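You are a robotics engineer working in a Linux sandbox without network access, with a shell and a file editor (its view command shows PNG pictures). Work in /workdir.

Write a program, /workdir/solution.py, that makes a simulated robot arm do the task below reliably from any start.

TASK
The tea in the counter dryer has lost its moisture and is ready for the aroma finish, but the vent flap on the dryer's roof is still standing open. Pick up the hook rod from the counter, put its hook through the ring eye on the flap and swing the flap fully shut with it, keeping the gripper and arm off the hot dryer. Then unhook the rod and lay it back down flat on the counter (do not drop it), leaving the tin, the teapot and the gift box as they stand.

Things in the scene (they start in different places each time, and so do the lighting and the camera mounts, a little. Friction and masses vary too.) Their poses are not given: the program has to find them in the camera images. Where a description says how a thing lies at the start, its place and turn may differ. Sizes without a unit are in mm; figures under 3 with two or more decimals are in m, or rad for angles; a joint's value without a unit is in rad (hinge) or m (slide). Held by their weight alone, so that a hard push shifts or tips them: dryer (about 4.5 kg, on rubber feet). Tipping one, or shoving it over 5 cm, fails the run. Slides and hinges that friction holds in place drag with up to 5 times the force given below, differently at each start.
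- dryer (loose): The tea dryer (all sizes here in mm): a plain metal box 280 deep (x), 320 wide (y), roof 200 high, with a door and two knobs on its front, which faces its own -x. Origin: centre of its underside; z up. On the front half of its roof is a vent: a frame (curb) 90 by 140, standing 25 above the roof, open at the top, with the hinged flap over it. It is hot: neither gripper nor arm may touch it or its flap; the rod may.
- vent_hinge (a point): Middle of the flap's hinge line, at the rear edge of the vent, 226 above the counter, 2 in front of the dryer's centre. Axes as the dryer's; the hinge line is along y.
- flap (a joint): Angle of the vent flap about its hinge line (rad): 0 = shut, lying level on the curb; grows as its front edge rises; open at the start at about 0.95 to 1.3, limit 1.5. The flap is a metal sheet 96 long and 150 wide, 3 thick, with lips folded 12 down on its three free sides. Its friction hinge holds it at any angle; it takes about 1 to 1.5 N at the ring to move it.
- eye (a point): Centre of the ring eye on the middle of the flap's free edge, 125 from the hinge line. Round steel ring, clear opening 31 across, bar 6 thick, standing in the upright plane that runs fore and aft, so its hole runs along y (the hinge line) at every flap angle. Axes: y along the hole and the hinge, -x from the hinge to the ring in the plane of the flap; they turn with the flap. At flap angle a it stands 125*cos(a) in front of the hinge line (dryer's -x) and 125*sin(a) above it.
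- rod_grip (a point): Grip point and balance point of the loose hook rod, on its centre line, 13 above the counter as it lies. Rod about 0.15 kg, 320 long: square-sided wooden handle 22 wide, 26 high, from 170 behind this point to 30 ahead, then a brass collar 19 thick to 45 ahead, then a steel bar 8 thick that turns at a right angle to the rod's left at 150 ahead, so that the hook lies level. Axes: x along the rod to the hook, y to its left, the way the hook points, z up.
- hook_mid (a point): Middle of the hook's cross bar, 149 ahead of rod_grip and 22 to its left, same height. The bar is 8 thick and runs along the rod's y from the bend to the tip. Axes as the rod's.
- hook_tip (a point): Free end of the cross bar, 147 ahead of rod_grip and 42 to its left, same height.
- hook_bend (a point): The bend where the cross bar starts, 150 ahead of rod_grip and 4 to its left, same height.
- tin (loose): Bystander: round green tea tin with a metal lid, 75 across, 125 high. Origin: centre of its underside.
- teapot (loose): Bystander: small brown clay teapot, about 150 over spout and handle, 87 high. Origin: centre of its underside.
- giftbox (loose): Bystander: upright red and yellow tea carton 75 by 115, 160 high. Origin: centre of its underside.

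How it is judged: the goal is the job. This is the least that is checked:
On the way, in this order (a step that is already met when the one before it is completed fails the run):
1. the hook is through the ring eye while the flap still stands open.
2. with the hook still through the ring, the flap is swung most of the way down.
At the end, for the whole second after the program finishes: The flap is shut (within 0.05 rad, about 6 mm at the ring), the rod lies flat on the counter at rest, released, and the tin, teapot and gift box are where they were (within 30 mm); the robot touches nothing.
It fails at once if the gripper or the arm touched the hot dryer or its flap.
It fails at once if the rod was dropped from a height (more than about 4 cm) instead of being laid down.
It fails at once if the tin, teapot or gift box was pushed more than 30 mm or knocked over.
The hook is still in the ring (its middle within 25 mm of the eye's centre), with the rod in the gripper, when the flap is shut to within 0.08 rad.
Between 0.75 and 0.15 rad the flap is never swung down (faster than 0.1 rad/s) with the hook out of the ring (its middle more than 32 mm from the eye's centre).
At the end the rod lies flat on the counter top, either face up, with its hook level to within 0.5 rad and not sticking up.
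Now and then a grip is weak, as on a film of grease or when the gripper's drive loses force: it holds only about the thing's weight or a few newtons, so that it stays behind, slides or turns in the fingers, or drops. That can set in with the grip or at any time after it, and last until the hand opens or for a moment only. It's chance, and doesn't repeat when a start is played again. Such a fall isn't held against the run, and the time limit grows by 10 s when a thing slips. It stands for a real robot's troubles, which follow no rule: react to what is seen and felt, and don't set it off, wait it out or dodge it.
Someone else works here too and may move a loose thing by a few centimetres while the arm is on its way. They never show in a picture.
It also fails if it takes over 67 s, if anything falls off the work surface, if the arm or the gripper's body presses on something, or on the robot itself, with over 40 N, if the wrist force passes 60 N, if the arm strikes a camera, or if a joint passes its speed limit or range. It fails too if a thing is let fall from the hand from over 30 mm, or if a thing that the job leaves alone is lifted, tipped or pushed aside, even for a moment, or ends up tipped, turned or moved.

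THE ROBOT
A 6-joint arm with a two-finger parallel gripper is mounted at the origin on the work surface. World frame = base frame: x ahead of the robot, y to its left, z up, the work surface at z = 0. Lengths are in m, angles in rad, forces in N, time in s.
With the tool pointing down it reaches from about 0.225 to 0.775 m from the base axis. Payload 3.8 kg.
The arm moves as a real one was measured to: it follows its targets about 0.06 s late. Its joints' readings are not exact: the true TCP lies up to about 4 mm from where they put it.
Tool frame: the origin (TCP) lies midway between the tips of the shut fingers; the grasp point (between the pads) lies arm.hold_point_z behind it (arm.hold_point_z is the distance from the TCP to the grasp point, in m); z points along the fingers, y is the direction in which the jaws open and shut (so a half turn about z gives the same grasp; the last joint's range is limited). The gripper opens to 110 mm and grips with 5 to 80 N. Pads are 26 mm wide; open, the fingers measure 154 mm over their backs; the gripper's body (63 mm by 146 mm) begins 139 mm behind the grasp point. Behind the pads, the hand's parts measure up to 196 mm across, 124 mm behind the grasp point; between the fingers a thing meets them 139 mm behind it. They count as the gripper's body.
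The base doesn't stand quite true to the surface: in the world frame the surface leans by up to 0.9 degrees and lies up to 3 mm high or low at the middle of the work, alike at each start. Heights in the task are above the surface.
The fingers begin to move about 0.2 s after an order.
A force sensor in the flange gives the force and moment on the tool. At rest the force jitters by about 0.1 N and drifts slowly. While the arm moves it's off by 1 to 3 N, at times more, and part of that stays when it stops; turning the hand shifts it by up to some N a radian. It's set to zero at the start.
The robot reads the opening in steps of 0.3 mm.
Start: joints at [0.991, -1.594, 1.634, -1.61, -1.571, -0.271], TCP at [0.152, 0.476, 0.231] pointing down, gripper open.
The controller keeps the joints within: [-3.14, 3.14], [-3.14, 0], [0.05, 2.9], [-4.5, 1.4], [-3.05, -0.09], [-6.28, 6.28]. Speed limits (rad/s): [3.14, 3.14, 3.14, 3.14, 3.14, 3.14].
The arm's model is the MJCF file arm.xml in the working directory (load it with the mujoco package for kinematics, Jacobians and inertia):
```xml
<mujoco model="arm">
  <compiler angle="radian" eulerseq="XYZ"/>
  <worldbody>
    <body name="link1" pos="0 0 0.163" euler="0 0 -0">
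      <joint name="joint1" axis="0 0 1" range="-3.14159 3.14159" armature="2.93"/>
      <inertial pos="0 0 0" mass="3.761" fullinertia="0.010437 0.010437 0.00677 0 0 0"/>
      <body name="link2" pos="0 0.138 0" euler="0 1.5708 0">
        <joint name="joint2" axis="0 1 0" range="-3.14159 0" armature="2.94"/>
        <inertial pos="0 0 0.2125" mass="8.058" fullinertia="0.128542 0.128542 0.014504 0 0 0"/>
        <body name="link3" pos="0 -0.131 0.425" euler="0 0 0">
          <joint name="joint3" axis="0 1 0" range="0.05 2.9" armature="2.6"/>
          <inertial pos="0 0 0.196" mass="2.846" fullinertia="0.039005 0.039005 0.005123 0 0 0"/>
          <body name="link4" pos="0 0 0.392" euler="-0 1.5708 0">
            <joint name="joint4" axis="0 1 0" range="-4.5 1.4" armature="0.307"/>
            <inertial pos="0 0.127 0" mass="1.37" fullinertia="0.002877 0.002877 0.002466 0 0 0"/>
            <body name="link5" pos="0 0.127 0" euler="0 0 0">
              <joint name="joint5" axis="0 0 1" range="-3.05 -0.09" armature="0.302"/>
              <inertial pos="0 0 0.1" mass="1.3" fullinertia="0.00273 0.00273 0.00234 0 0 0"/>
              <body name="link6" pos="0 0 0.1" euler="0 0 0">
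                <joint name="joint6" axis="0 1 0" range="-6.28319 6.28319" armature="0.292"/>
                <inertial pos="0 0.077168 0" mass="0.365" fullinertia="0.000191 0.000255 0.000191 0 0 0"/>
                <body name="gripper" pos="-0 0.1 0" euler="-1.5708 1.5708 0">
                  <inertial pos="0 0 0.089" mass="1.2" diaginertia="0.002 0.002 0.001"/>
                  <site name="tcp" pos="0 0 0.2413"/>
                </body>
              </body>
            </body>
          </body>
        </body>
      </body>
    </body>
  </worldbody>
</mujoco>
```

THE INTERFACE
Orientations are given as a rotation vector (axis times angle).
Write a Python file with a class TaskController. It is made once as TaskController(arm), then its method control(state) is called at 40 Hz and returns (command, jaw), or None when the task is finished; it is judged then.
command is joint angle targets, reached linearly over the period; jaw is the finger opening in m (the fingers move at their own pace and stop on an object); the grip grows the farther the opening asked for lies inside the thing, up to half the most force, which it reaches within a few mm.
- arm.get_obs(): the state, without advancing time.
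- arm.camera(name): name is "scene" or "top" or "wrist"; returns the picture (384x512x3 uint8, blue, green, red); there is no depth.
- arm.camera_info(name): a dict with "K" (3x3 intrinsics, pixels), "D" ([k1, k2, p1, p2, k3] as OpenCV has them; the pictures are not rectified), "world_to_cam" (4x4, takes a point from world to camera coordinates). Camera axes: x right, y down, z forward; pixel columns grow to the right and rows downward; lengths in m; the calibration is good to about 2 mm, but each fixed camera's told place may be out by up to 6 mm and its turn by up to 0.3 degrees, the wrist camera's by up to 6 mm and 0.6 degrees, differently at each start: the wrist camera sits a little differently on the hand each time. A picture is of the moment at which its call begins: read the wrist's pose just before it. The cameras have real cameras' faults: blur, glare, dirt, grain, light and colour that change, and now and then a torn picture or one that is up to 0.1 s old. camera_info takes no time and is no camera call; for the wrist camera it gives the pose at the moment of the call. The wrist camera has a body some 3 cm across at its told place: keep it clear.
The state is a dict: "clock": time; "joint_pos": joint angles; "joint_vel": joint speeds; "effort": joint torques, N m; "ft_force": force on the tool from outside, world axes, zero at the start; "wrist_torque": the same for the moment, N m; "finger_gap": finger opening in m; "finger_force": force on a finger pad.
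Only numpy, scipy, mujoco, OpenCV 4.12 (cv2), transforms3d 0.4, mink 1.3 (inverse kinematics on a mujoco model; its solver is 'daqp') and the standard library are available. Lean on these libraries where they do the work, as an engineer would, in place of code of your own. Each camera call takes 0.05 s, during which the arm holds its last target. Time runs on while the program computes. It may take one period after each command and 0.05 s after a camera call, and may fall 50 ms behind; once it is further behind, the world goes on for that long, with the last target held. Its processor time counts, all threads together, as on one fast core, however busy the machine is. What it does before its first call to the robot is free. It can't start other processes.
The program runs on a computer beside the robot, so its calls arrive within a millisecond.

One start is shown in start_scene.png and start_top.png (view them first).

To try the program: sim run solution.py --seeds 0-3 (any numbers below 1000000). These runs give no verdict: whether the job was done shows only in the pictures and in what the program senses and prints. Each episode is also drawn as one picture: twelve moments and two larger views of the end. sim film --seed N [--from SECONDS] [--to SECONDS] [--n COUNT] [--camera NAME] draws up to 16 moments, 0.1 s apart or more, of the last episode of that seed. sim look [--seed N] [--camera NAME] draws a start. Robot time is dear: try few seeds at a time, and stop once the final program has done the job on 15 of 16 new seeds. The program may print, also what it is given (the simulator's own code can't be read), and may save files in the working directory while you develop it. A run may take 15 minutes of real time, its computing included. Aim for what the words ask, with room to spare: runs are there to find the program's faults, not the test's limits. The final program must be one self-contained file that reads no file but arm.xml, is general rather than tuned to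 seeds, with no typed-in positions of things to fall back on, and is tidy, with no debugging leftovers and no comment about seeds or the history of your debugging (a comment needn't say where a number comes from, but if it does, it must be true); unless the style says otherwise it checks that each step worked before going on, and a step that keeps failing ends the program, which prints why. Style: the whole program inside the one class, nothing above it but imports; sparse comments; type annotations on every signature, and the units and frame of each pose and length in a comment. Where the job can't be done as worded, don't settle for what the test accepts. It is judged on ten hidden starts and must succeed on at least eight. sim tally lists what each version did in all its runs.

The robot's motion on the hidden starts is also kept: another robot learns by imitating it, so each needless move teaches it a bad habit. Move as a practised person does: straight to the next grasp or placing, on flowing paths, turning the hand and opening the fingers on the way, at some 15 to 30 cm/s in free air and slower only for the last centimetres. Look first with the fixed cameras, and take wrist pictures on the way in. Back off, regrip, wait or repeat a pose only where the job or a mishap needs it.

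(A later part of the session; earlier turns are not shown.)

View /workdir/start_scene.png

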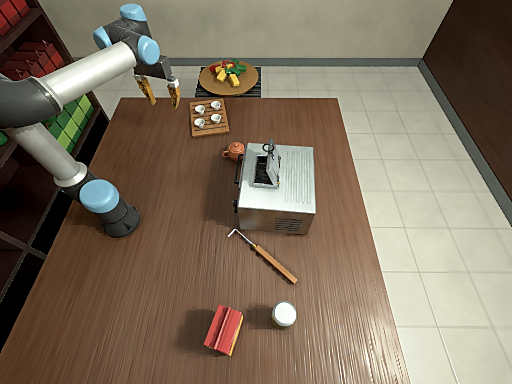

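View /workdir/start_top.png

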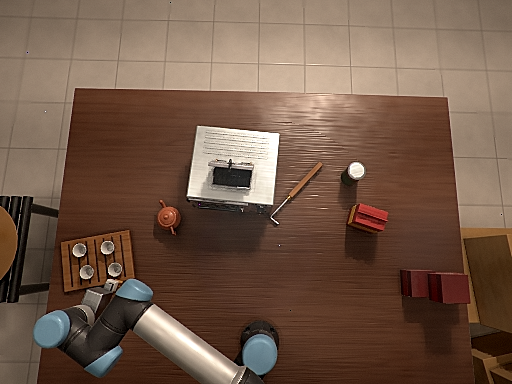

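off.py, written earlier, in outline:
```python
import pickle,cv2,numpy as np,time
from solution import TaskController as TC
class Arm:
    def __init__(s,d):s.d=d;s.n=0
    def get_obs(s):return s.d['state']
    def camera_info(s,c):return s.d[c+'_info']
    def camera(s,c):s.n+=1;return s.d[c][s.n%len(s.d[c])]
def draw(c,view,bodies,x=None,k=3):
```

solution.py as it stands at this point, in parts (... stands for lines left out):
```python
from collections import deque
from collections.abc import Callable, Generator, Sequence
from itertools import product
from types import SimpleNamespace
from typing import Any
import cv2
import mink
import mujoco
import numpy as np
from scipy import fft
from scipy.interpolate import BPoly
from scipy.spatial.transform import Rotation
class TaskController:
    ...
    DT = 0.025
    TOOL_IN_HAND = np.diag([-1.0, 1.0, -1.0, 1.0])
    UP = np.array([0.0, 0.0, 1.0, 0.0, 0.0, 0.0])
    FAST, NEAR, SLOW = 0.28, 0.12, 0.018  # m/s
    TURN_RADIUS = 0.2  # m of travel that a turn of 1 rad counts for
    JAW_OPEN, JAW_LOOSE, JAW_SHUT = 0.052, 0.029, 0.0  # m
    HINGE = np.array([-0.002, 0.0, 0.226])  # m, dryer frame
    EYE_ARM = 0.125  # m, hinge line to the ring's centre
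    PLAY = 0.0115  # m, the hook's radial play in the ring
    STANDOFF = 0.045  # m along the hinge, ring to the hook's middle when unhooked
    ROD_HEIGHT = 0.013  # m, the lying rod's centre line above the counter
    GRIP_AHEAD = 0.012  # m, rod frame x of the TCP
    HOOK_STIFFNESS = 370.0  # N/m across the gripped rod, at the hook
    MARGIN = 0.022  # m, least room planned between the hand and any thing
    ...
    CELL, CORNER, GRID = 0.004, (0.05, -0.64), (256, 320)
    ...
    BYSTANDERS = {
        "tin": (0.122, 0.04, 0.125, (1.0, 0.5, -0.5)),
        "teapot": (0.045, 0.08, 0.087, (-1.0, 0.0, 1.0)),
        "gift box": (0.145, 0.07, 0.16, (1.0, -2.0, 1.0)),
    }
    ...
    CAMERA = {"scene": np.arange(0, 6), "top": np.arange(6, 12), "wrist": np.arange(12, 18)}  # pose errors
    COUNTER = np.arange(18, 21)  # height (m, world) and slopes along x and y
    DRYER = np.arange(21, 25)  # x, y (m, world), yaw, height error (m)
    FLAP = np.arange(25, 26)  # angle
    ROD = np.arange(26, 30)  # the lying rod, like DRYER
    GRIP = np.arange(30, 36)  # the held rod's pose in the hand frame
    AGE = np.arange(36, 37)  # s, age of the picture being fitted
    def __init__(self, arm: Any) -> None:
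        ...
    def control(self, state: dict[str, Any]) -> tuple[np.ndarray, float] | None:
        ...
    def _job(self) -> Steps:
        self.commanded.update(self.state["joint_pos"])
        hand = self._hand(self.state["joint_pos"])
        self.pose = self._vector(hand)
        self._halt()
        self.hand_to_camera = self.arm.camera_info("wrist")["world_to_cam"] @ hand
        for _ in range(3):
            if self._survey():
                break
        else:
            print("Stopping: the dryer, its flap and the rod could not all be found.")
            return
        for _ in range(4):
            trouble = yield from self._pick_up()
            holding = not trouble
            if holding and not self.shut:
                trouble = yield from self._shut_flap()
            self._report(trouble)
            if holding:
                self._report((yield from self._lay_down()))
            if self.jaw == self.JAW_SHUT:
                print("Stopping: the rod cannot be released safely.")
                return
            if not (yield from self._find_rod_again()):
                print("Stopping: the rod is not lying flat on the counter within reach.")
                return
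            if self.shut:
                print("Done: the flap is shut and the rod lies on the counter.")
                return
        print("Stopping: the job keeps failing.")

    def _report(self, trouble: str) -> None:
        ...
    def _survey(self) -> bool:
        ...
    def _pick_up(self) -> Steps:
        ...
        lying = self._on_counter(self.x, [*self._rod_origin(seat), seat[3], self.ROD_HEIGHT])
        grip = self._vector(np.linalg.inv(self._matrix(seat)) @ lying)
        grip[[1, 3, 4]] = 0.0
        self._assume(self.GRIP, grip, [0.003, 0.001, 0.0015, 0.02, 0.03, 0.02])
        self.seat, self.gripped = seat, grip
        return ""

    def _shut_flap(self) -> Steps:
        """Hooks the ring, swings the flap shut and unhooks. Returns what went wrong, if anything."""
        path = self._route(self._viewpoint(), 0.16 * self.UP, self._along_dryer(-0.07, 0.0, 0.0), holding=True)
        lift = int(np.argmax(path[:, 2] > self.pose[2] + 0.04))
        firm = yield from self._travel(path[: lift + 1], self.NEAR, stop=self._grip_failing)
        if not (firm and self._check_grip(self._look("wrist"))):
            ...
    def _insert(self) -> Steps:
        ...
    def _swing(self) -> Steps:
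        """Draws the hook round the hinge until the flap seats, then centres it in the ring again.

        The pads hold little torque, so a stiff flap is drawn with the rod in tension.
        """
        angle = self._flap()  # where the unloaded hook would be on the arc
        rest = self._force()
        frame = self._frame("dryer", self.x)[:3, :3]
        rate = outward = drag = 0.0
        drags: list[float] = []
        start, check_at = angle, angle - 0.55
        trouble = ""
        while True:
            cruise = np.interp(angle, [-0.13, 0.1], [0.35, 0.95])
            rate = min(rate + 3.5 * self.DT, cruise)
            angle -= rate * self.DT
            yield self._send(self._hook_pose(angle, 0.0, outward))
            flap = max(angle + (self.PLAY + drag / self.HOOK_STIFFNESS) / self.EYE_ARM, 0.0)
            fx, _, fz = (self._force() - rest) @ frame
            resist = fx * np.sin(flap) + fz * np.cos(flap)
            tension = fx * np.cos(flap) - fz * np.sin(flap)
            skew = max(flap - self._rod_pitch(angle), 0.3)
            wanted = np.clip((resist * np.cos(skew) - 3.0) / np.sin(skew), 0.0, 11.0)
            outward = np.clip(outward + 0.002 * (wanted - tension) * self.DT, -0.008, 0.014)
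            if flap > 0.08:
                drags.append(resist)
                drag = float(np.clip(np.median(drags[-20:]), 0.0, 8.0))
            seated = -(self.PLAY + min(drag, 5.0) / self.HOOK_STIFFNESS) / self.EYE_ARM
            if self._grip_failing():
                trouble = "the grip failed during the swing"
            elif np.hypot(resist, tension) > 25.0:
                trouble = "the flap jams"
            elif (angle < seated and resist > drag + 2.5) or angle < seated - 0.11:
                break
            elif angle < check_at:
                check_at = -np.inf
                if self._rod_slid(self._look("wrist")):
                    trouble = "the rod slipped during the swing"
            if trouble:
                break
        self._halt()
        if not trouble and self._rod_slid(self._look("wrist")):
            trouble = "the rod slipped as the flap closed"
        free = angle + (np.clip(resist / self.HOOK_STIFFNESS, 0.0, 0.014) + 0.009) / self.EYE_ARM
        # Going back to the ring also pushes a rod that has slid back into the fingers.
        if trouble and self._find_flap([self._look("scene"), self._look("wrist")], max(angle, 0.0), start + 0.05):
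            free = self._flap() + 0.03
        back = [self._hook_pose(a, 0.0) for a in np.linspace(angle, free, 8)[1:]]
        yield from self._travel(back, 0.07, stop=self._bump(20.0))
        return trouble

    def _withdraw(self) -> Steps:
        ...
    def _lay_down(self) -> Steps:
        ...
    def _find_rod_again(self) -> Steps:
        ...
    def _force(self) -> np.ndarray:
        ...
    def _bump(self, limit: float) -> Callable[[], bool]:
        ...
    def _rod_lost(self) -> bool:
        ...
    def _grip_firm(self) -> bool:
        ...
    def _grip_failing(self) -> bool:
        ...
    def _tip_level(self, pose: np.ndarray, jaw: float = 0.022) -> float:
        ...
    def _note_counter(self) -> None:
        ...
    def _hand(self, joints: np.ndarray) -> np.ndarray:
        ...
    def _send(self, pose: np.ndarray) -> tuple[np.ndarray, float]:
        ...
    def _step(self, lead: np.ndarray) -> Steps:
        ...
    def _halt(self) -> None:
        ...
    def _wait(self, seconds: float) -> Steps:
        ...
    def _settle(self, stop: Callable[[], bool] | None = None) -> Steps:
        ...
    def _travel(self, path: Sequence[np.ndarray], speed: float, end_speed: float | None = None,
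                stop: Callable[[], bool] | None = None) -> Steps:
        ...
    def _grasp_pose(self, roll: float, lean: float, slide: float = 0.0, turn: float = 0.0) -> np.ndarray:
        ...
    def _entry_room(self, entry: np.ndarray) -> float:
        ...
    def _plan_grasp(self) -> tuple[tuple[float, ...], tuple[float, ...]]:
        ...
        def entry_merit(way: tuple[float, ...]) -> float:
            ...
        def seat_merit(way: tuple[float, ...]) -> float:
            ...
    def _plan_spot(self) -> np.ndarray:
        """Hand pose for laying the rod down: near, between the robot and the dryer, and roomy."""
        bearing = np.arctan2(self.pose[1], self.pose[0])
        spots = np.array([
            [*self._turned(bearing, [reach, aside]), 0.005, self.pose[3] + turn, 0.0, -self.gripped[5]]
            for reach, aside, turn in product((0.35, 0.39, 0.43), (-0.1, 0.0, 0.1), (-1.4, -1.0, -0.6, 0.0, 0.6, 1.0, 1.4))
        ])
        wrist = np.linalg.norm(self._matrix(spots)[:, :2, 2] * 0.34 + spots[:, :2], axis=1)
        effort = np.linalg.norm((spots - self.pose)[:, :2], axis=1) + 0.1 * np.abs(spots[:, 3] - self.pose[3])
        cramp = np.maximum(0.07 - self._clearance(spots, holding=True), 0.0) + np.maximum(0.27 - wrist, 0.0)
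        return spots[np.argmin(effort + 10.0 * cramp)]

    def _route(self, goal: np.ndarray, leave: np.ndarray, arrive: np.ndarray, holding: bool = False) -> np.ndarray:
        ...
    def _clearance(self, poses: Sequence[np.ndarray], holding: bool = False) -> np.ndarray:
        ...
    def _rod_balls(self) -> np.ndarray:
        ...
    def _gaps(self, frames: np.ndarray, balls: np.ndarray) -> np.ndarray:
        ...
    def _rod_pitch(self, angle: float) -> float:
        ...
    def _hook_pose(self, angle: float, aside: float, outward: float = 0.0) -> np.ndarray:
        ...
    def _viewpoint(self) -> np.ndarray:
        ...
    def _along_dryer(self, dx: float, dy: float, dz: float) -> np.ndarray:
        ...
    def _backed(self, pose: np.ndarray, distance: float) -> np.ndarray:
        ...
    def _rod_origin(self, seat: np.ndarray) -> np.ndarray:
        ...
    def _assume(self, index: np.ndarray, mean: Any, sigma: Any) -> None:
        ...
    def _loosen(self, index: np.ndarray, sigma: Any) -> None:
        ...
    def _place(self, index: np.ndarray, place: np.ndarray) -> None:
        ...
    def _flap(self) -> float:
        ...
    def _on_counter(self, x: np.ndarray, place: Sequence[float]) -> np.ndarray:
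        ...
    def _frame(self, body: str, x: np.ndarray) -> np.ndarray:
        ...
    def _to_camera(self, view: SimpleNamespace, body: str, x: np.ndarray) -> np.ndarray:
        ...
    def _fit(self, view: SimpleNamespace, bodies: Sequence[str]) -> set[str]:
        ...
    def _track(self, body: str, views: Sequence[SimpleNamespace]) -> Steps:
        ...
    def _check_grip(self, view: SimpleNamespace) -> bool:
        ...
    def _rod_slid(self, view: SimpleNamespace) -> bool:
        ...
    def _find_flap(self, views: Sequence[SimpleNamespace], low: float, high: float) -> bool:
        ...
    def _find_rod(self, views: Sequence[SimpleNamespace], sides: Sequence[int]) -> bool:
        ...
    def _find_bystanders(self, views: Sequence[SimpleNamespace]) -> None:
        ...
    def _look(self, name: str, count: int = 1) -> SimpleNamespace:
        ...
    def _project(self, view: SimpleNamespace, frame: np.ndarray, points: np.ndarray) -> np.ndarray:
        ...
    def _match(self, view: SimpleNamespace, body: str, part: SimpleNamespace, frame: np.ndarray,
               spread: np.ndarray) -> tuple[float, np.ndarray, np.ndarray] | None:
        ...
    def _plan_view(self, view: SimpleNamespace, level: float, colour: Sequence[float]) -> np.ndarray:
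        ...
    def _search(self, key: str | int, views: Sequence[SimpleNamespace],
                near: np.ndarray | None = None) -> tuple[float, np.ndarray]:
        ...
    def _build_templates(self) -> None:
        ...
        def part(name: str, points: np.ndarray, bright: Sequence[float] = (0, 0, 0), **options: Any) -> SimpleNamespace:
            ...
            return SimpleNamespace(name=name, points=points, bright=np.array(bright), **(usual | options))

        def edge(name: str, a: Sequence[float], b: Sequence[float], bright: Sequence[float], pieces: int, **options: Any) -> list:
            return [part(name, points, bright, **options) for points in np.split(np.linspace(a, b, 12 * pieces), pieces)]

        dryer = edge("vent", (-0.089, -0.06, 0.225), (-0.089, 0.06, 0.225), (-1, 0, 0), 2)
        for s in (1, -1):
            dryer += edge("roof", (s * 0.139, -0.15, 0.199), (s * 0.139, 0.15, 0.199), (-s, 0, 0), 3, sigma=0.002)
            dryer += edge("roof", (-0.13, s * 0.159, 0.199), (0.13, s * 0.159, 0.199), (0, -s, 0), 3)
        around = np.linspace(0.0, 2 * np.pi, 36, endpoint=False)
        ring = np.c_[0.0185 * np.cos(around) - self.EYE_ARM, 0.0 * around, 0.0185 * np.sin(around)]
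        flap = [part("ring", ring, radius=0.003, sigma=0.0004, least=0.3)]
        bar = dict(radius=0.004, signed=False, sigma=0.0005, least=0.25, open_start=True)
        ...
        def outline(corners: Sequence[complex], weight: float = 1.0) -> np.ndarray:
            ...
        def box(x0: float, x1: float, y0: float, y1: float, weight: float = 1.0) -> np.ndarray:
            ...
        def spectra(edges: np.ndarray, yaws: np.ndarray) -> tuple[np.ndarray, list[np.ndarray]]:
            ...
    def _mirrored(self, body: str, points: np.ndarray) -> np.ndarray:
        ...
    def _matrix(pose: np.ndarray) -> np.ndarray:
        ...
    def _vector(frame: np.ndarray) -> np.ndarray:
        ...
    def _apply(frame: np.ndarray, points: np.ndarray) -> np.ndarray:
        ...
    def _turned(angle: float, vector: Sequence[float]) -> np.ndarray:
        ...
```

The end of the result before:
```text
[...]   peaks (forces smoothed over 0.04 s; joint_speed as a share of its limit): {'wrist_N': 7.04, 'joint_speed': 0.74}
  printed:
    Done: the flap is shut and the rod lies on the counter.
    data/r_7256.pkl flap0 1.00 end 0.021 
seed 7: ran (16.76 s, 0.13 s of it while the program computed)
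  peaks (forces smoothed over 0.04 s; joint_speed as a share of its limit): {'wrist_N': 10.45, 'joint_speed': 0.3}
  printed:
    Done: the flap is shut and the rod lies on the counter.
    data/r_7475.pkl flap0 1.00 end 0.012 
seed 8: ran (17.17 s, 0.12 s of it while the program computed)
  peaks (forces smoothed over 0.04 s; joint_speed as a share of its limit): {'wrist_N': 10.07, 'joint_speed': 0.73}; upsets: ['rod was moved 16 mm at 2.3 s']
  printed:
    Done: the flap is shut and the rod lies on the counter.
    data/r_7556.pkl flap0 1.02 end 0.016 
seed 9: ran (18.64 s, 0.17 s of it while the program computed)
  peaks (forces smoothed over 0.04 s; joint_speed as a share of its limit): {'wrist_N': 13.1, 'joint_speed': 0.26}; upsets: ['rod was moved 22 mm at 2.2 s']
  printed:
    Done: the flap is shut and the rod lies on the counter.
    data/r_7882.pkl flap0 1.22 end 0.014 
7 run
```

```bash
cd /workdir; cat > stats.py <<'E'
import sys,pickle,cv2,numpy as np
from types import SimpleNamespace as NS
from off import *
c=TC(None);ims=[]
for f in sys.argv[1:]:
    r=pickle.load(open(f,'rb'));L=r['log'];c.hand_to_camera=r['h2c']
    F=np.array([l['ft_force'] for l in L]);P=np.array([c._hand(l['joint_pos'])[:3,3] for l in L]);tag=[l['tag'] for l in L]
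    sw=[i for i,t in enumerate(tag) if t.endswith('_swing/_swing')];ins=[i for i,t in enumerate(tag) if '_insert' in t][-36:];wd=[i for i,t in enumerate(tag) if '_withdraw' in t]
    if not sw: print(f,'no swing');continue
    F0=F[sw[0]-4:sw[0]+1].mean(0);d=np.linalg.norm(F[sw]-F0,axis=1);k=sw[np.argmax((d[:-1]>1.8)&(d[1:]>1.8))]
    sm=lambda I:np.linalg.norm((F[I][1:]+F[I][:-1])/2-np.median(F[I],0),axis=1).max()
    print(f,'play %.1f'%(1e3*np.linalg.norm(P[k]-P[sw[0]])),'drag %.1f end %.1f'%(np.median(d[12:22]),d[-1]),'ins %.1f wd %.1f'%(sm(ins),sm(wd)),'pitch',[round(q['x'][35],2) for q in r['fits'] if 'held' in q['bodies']],'rodfin',(r['fits'][-1]['x']-r['fits'][-1]['x0'])[26:29].round(3),'pics',len(r['views']))
    q=[q for q in r['fits'] if 'flap' in q['bodies'] and r['views'][q['view']]['name']=='wrist']
    a=[p for p in q if '_insert' in p['tag']][-1];row=[]
    for p in (a,q[-1]):
        row.append(draw(c,NS(**r['views'][p['view']]),['dryer','flap','held'],p['x'],k=3)[:330,450:900])
    ims.append(np.hstack(row))
ims+=[ims[0]*0]*(-len(ims)%2)
cv2.imwrite('pics/z2.png',np.vstack([np.hstack(ims[j:j+2]) for j in range(0,len(ims),2)]))
E
F=$(ls -t data/r_*.pkl | head -7); python stats.py $F; python paths.py $F
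```

View /workdir/pics/z2.png

View /workdir/pics/z.png

```text
data/r_7882.pkl play 12.6 drag 6.4 end 11.1 ins 0.9 wd 1.2 pitch [np.float64(0.4), np.float64(0.39), np.float64(0.35)] rodfin [ 0.001 -0.     0.032] pics 16
data/r_7556.pkl play 15.0 drag 5.3 end 4.1 ins 1.3 wd 1.2 pitch [np.float64(0.49), np.float64(0.48), np.float64(0.47)] rodfin [0.001 0.001 0.002] pics 16
data/r_7475.pkl play 2.2 drag 5.6 end 8.1 ins 1.0 wd 1.0 pitch [np.float64(0.5), np.float64(0.49), np.float64(0.45)] rodfin [-0.001  0.     0.003] pics 15
data/r_7738.pkl play 5.0 drag 3.8 end 6.0 ins 1.1 wd 0.8 pitch [np.float64(0.41), np.float64(0.39), np.float64(0.35)] rodfin [-0.001  0.     0.023] pics 15
data/r_7256.pkl play 2.2 drag 3.7 end 6.1 ins 0.9 wd 1.3 pitch [np.float64(0.42), np.float64(0.41), np.float64(0.37)] rodfin [ 0.001 -0.    -0.063] pics 15
data/r_7059.pkl play 10.1 drag 1.7 end 3.2 ins 0.9 wd 1.0 pitch [np.float64(0.49), np.float64(0.47), np.float64(0.44)] rodfin [ 0.     0.001 -0.014] pics 15
data/r_7491.pkl play 12.6 drag 2.6 end 4.1 ins 0.7 wd 1.0 pitch [np.float64(0.5), np.float64(0.51), np.float64(0.49)] rodfin [ 0.001  0.001 -0.009] pics 16
data/r_7882.pkl self 0.068 wrist 16.3 rod-arm 0.185 14.7 dryer 0.025 4.5 vmax j3 0.82 at 10.8 q3max 2.57 drag 6.5
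data/r_7556.pkl self 0.056 wrist 14.8 rod-arm 0.165 13.0 dryer 0.064 11.4 vmax j6 2.28 at 12.9 q3max 2.61 drag 5.0
data/r_7475.pkl self 0.037 wrist 14.4 rod-arm 0.168 12.7 dryer 0.066 11.1 vmax j4 0.93 at 5.6 q3max 2.66 drag 5.0
data/r_7738.pkl self 0.085 wrist 15.6 rod-arm 0.170 13.6 dryer 0.026 4.4 vmax j6 1.91 at 13.6 q3max 2.51 drag 3.6
data/r_7256.pkl self 0.075 hand 3.0 rod-arm 0.163 14.2 dryer 0.016 3.5 vmax j6 2.31 at 8.3 q3max 2.52 drag 3.8
data/r_7059.pkl self 0.053 wrist 15.2 rod-arm 0.077 13.2 dryer 0.032 4.2 vmax j6 2.38 at 13.2 q3max 2.61 drag 1.2
data/r_7491.pkl self 0.055 wrist 15.4 rod-arm 0.136 13.6 dryer 0.063 3.1 vmax j6 2.23 at 13.5 q3max 2.61 drag 1.9
```

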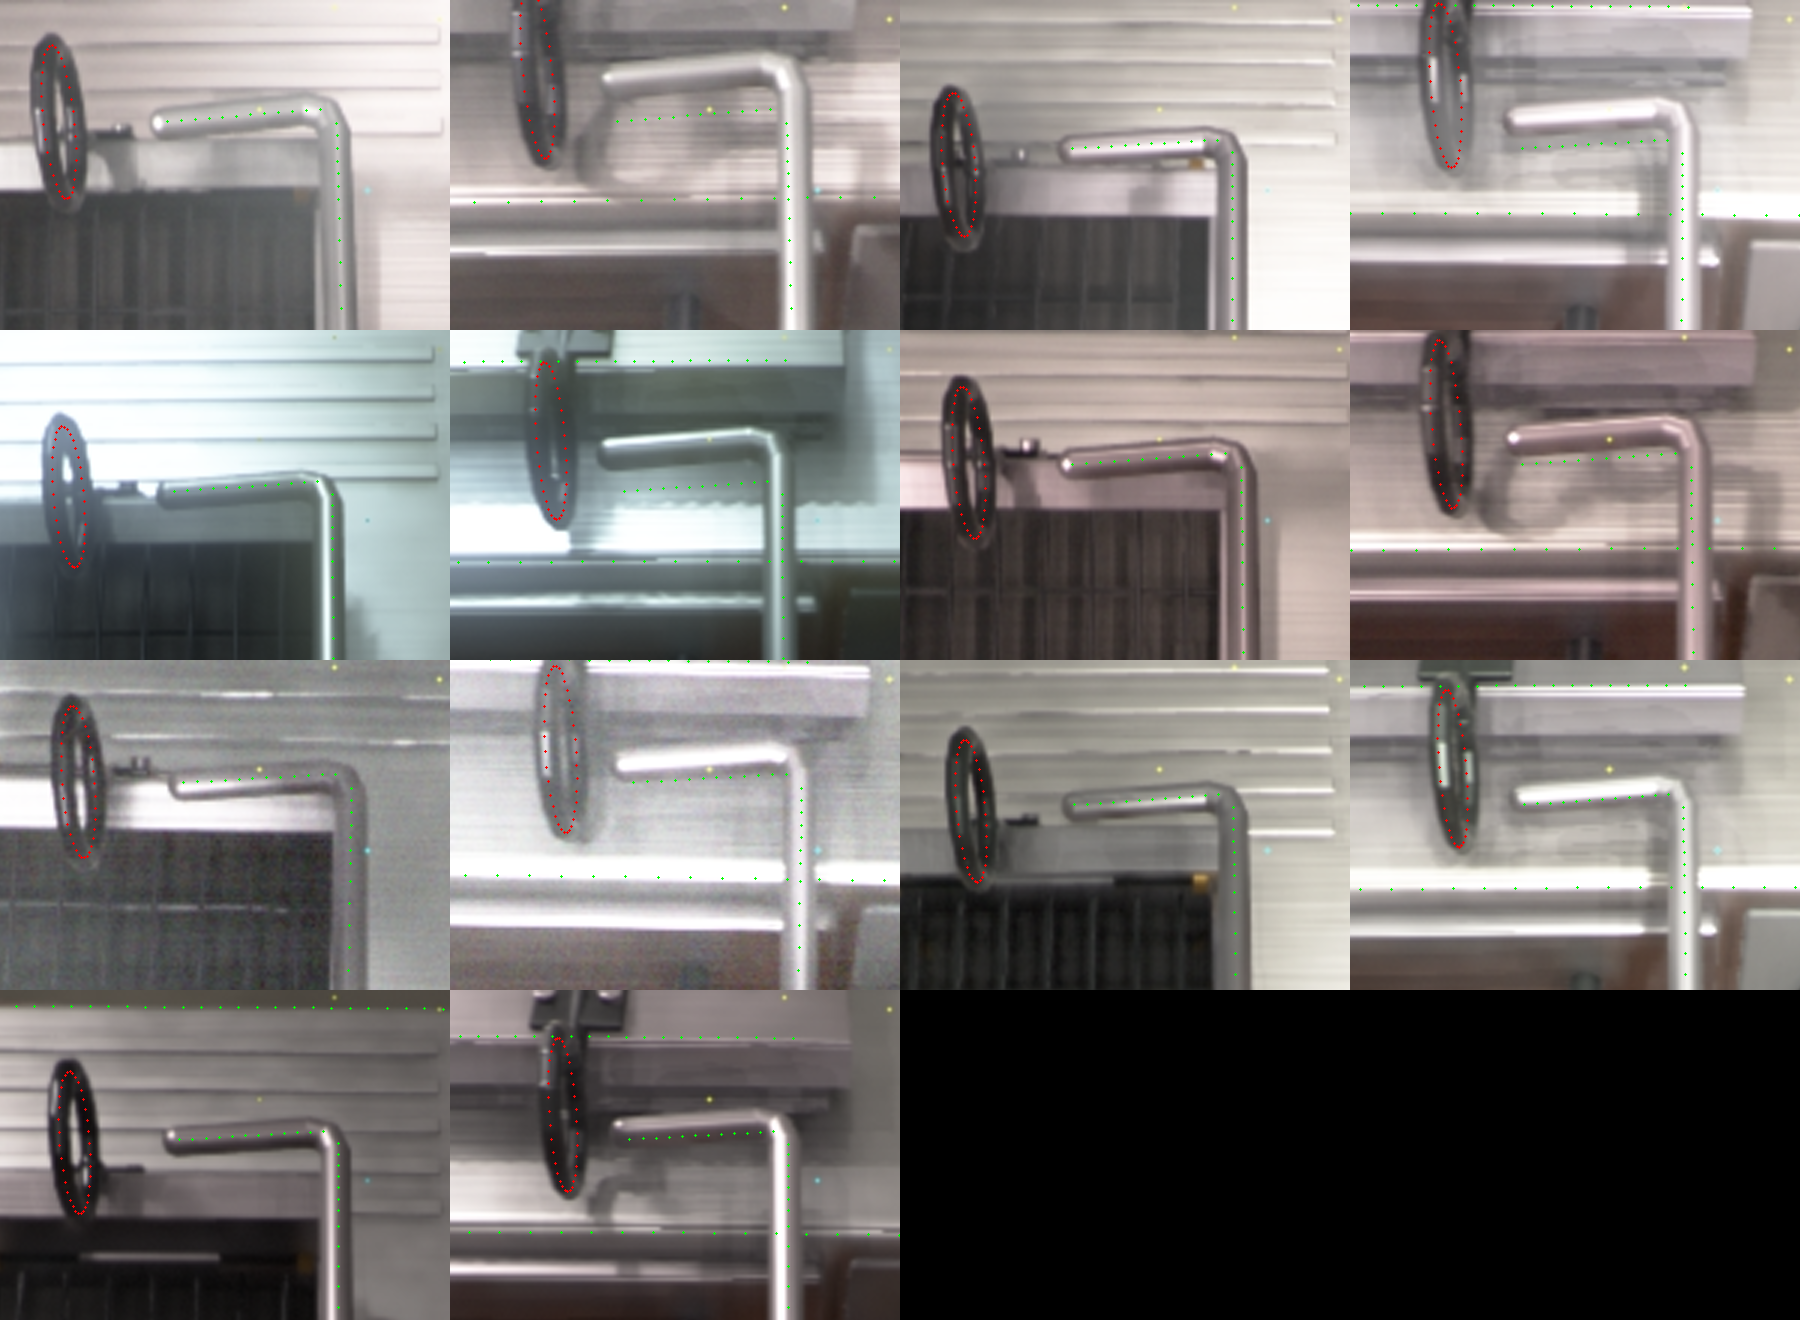

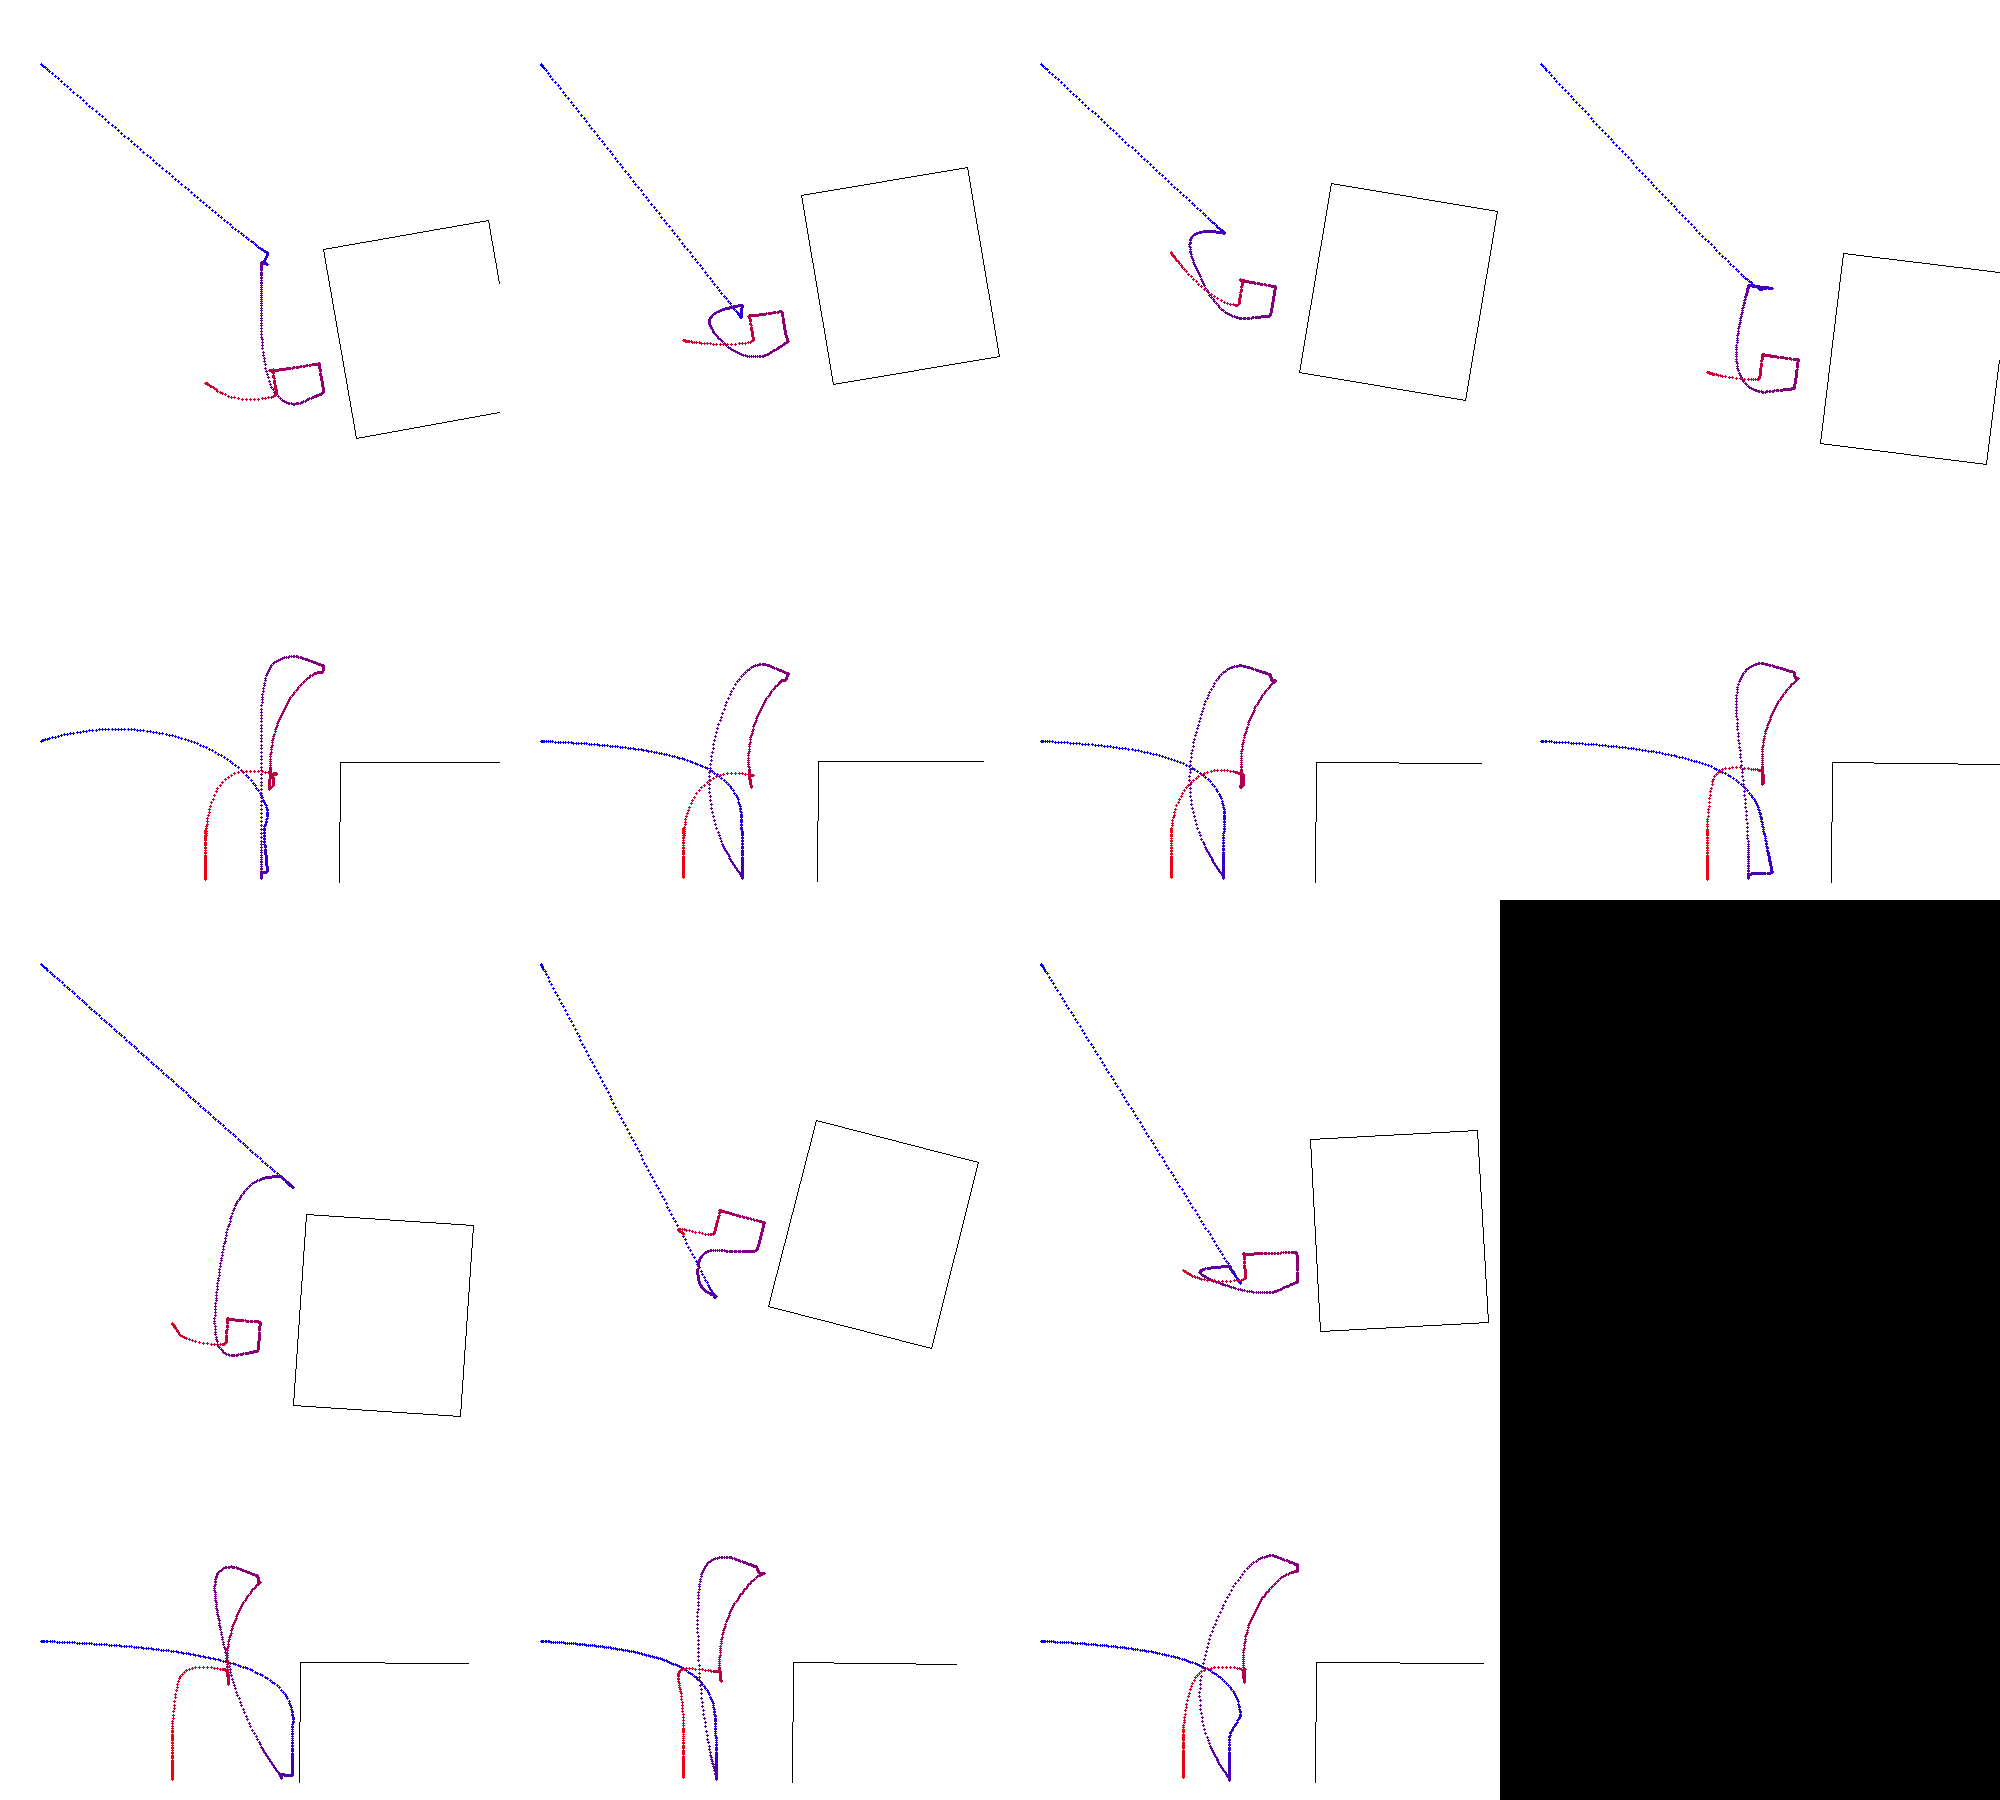

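```bash
cd /workdir; cat > fc.py <<'E'
import sys,pickle,cv2,numpy as np
from off import *
c=TC(None);ims=[]
for f in sys.argv[1:]:
    r=pickle.load(open(f,'rb'));L=r['log'];q=[q for q in r['fits'] if '_insert' in q['tag']][-1];x=q['x'];D=np.linalg.inv(c._frame('dryer',x))
    sw=[i for i,l in enumerate(L) if '_swing' in l['tag']];F0=np.mean([l['ft_force'] for l in L[sw[0]-4:sw[0]+1]],0)
    im=np.full((400,640,3),255,np.uint8);rows=[]
    for i in sw:
        h=c._apply(D@c._hand(L[i]['joint_pos'])@c._matrix(x[30:36]),np.array([.149,.022,0]))-c.HINGE
        a=np.arctan2(h[2],-h[0]);F=D[:3,:3]@(L[i]['ft_force']-F0);b=max(a+.1,0)
        rows.append((a,F[0]*np.sin(b)+F[2]*np.cos(b),F[0]*np.cos(b)-F[2]*np.sin(b),(np.hypot(h[0],h[2])-.125)*1e3))
    R=np.array(rows);X=lambda a:(1.32-a)*390
    for g in(0,5,10):cv2.line(im,(0,300-20*g),(640,300-20*g),(200,200,200))
    for a in(x[25],x[25]-.092,-.092):cv2.line(im,(int(X(a)),0),(int(X(a)),400),(200,200,200))
    for k,col in((1,(0,0,255)),(2,(255,0,0)),(3,(0,160,0))):cv2.polylines(im,[np.c_[X(R[:,0]),300-20*R[:,k]].astype(np.int32)],False,col,1,cv2.LINE_AA)
    cv2.putText(im,f,(5,15),0,.5,0);ims.append(im)
ims+=[ims[0]*0]*(-len(ims)%3)
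cv2.imwrite('pics/z.png',np.vstack([np.hstack(ims[j:j+3]) for j in range(0,len(ims),3)]))
E
python fc.py $(ls -t data/r_*.pkl | head -7)
```

View /workdir/pics/z.png

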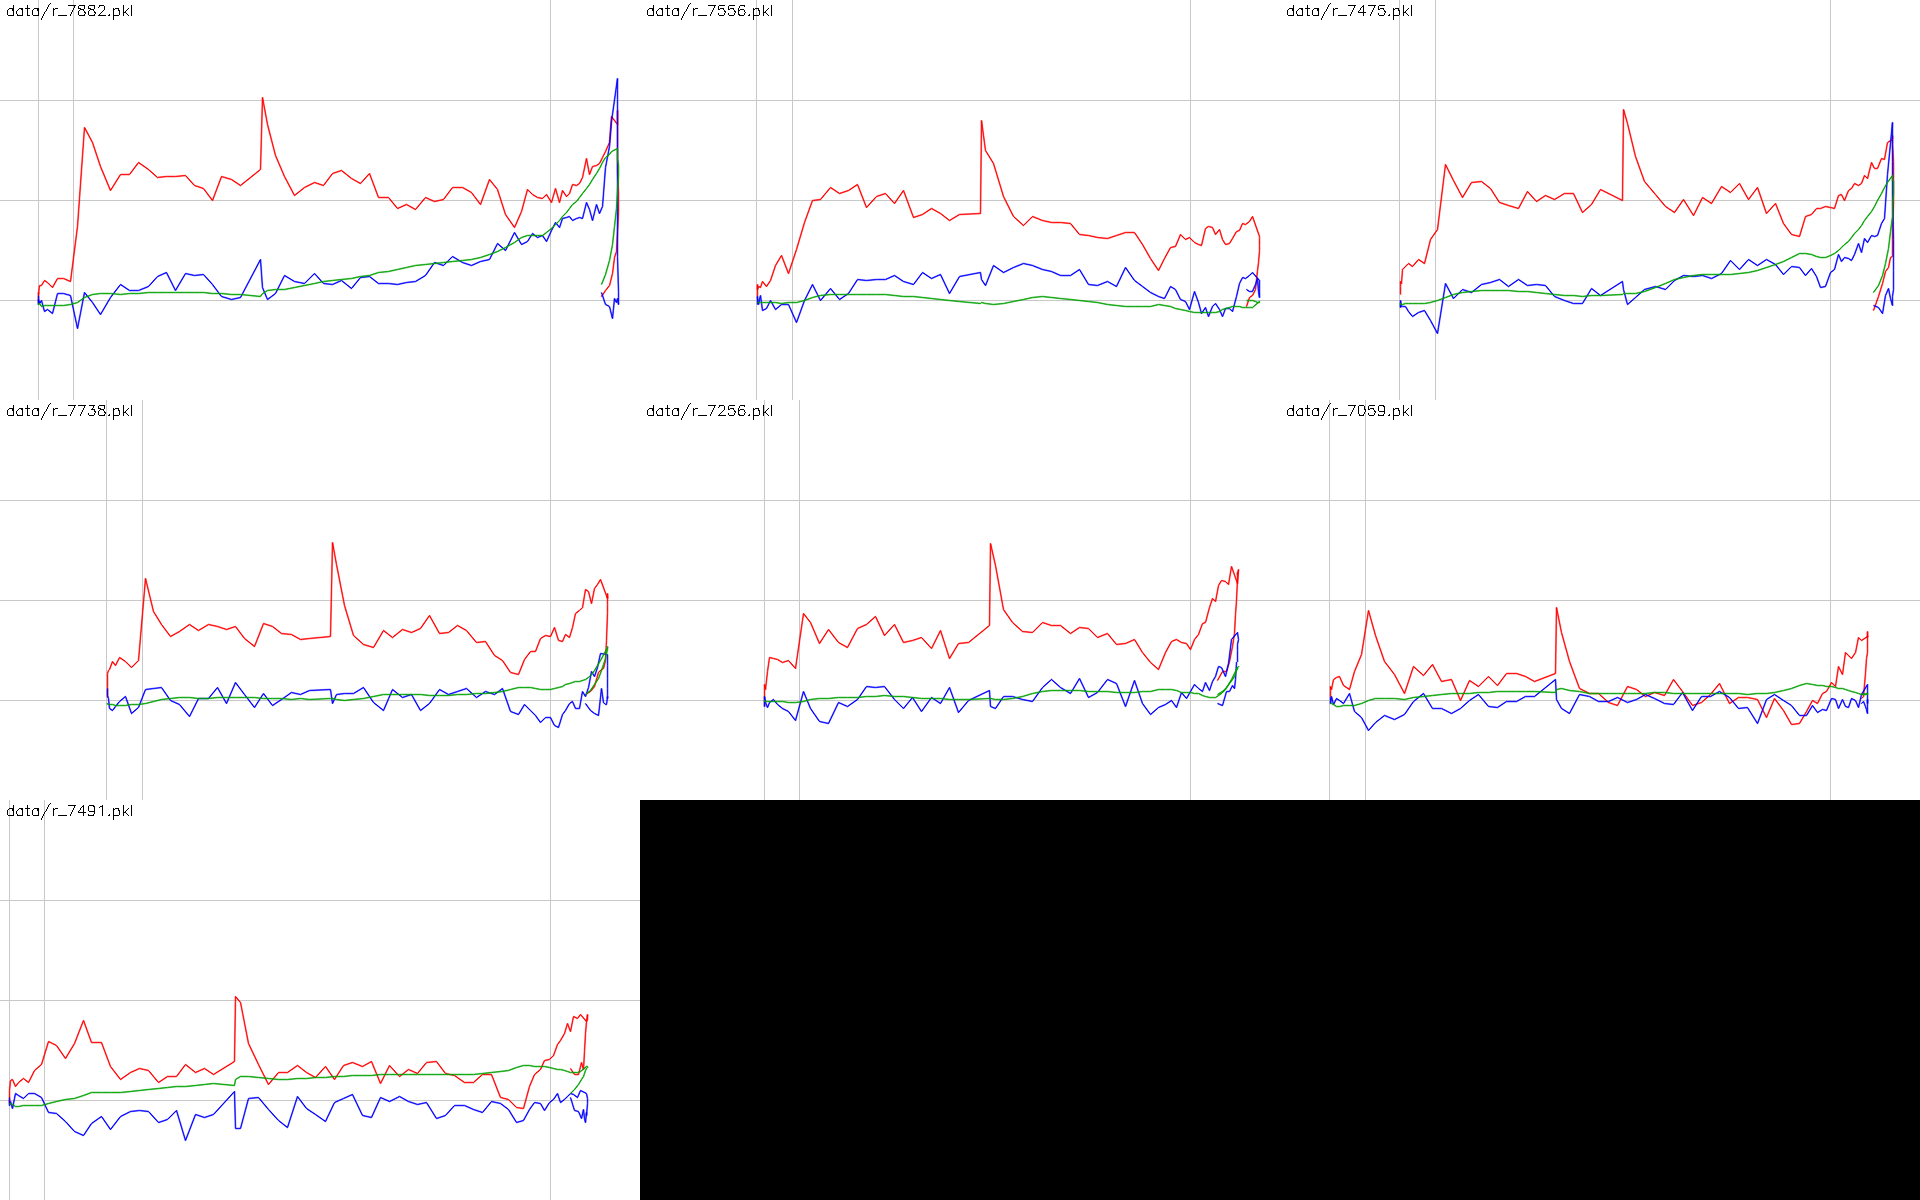

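```bash
cd /workdir; python - <<'E'
s=open('solution.py').read()
def rep(a,b):
    global s
    assert s.count(a)==1,(s.count(a),a);s=s.replace(a,b)
rep("rate = outward = drag = 0.0","rate = outward = 0.0\n        drag = 5.0  # N, until it has been felt")
rep("""            if flap > 0.08:
                drags.append(resist)
                drag = float(np.clip(np.median(drags[-20:]), 0.0, 8.0))
""","""            if flap > 0.08 and angle < start - 0.15:
                drags.append(resist)
            if len(drags) > 8:
                drag = float(np.clip(np.median(drags[-20:]), 0.0, 8.0))
""")
rep("                check_at = -np.inf\n","                check_at, rate = -np.inf, 0.5 * rate\n")
rep("np.maximum(0.27 - wrist","np.maximum(0.29 - wrist")
rep("(0.35, 0.39, 0.43)","(0.36, 0.4, 0.44)")
rep("(s * 0.139, -0.15, 0.199), (s * 0.139, 0.15, 0.199)","(s * 0.1395, -0.15, 0.197), (s * 0.1395, 0.15, 0.197)")
open('solution.py','w').write(s)
E
cat > inj.txt <<'E'
Logged=TaskController
class TaskController(Logged):
    on=None;used=False
    def control(s,st):
        mode={7:'swing',8:'drop',4:'lift',5:'dropswing'}[{7475:7,7556:8,7059:4,7738:5}[min((7475,7556,7059,7738),key=lambda k:abs(k-getattr(s,'key',0)*1e4))]]
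        if s.on is not None and mode in('swing','lift'): st=dict(st,finger_force=40.)
        r=super().control(st)
        if r is None:return r
        tag=s.log[-1]['tag']
        if not s.used:
            if mode=='swing' and '_swing' in tag or mode=='drop' and '_shut_flap' in tag and s.pose[2]>.2 or mode=='lift' and '_shut_flap' in tag or mode=='dropswing' and '_swing' in tag and s.pose[2]<.27:
                s.on=st['clock'];s.used=True;print('inject',mode,s.on)
        if s.on is not None:
            if s.jaw>.01 or mode=='drop' and st['clock']>s.on+.3:s.on=None
            else:return r[0],{'swing':.0217,'drop':.04,'lift':.0226,'dropswing':.0217}[mode]
        return r
E
python mk.py inj.txt; sim run dbg.py --seeds 4-5; sim run dbg.py --seeds 7-8
```

```text
seed 4: ran (27.48 s, 0.18 s of it while the program computed)
  peaks (forces smoothed over 0.04 s; joint_speed as a share of its limit): {'wrist_N': 6.44, 'joint_speed': 0.76}
  printed:
    inject lift 5.4417
    Mishap at 7.6 s: the rod has slipped in the fingers.
    Done: the flap is shut and the rod lies on the counter.
    data/r_7060.pkl flap0 1.19 end 0.009 
seed 5: ran (29.75 s, 0.15 s of it while the program computed)
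  peaks (forces smoothed over 0.04 s; joint_speed as a share of its limit): {'wrist_N': 12.8, 'joint_speed': 0.73}
  printed:
    inject dropswing 10.6
    Mishap at 12.4 s: the grip failed during the swing.
    Done: the flap is shut and the rod lies on the counter.
    data/r_7740.pkl flap0 1.05 end 0.022 
seed 4 drawn, picture: /workdir/pics/film_37_4.png
seed 5 drawn, picture: /workdir/pics/film_37_5.png
2 run
seed 7: ran (35.18 s, 0.2 s of it while the program computed)
  peaks (forces smoothed over 0.04 s; joint_speed as a share of its limit): {'wrist_N': 9.52, 'joint_speed': 0.66}
  printed:
    inject swing 8.775
    Mishap at 14.3 s: the rod slipped as the flap closed.
    Done: the flap is shut and the rod lies on the counter.
    data/r_7478.pkl flap0 1.00 end 0.005 
seed 8: ran (22.87 s, 0.2 s of it while the program computed)
  peaks (forces smoothed over 0.04 s; joint_speed as a share of its limit): {'wrist_N': 8.1, 'joint_speed': 0.71}; upsets: ['rod was moved 16 mm at 2.2 s']
  printed:
    inject drop 6.65
    Mishap at 6.9 s: the grip failed on the way to the ring.
    Mishap at 7.7 s: the rod fell out of the fingers.
    Done: the flap is shut and the rod lies on the counter.
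    data/r_7559.pkl flap0 1.02 end 0.009 
seed 7 drawn, picture: /workdir/pics/film_39_7.png
seed 8 drawn, picture: /workdir/pics/film_39_8.png
2 run
```

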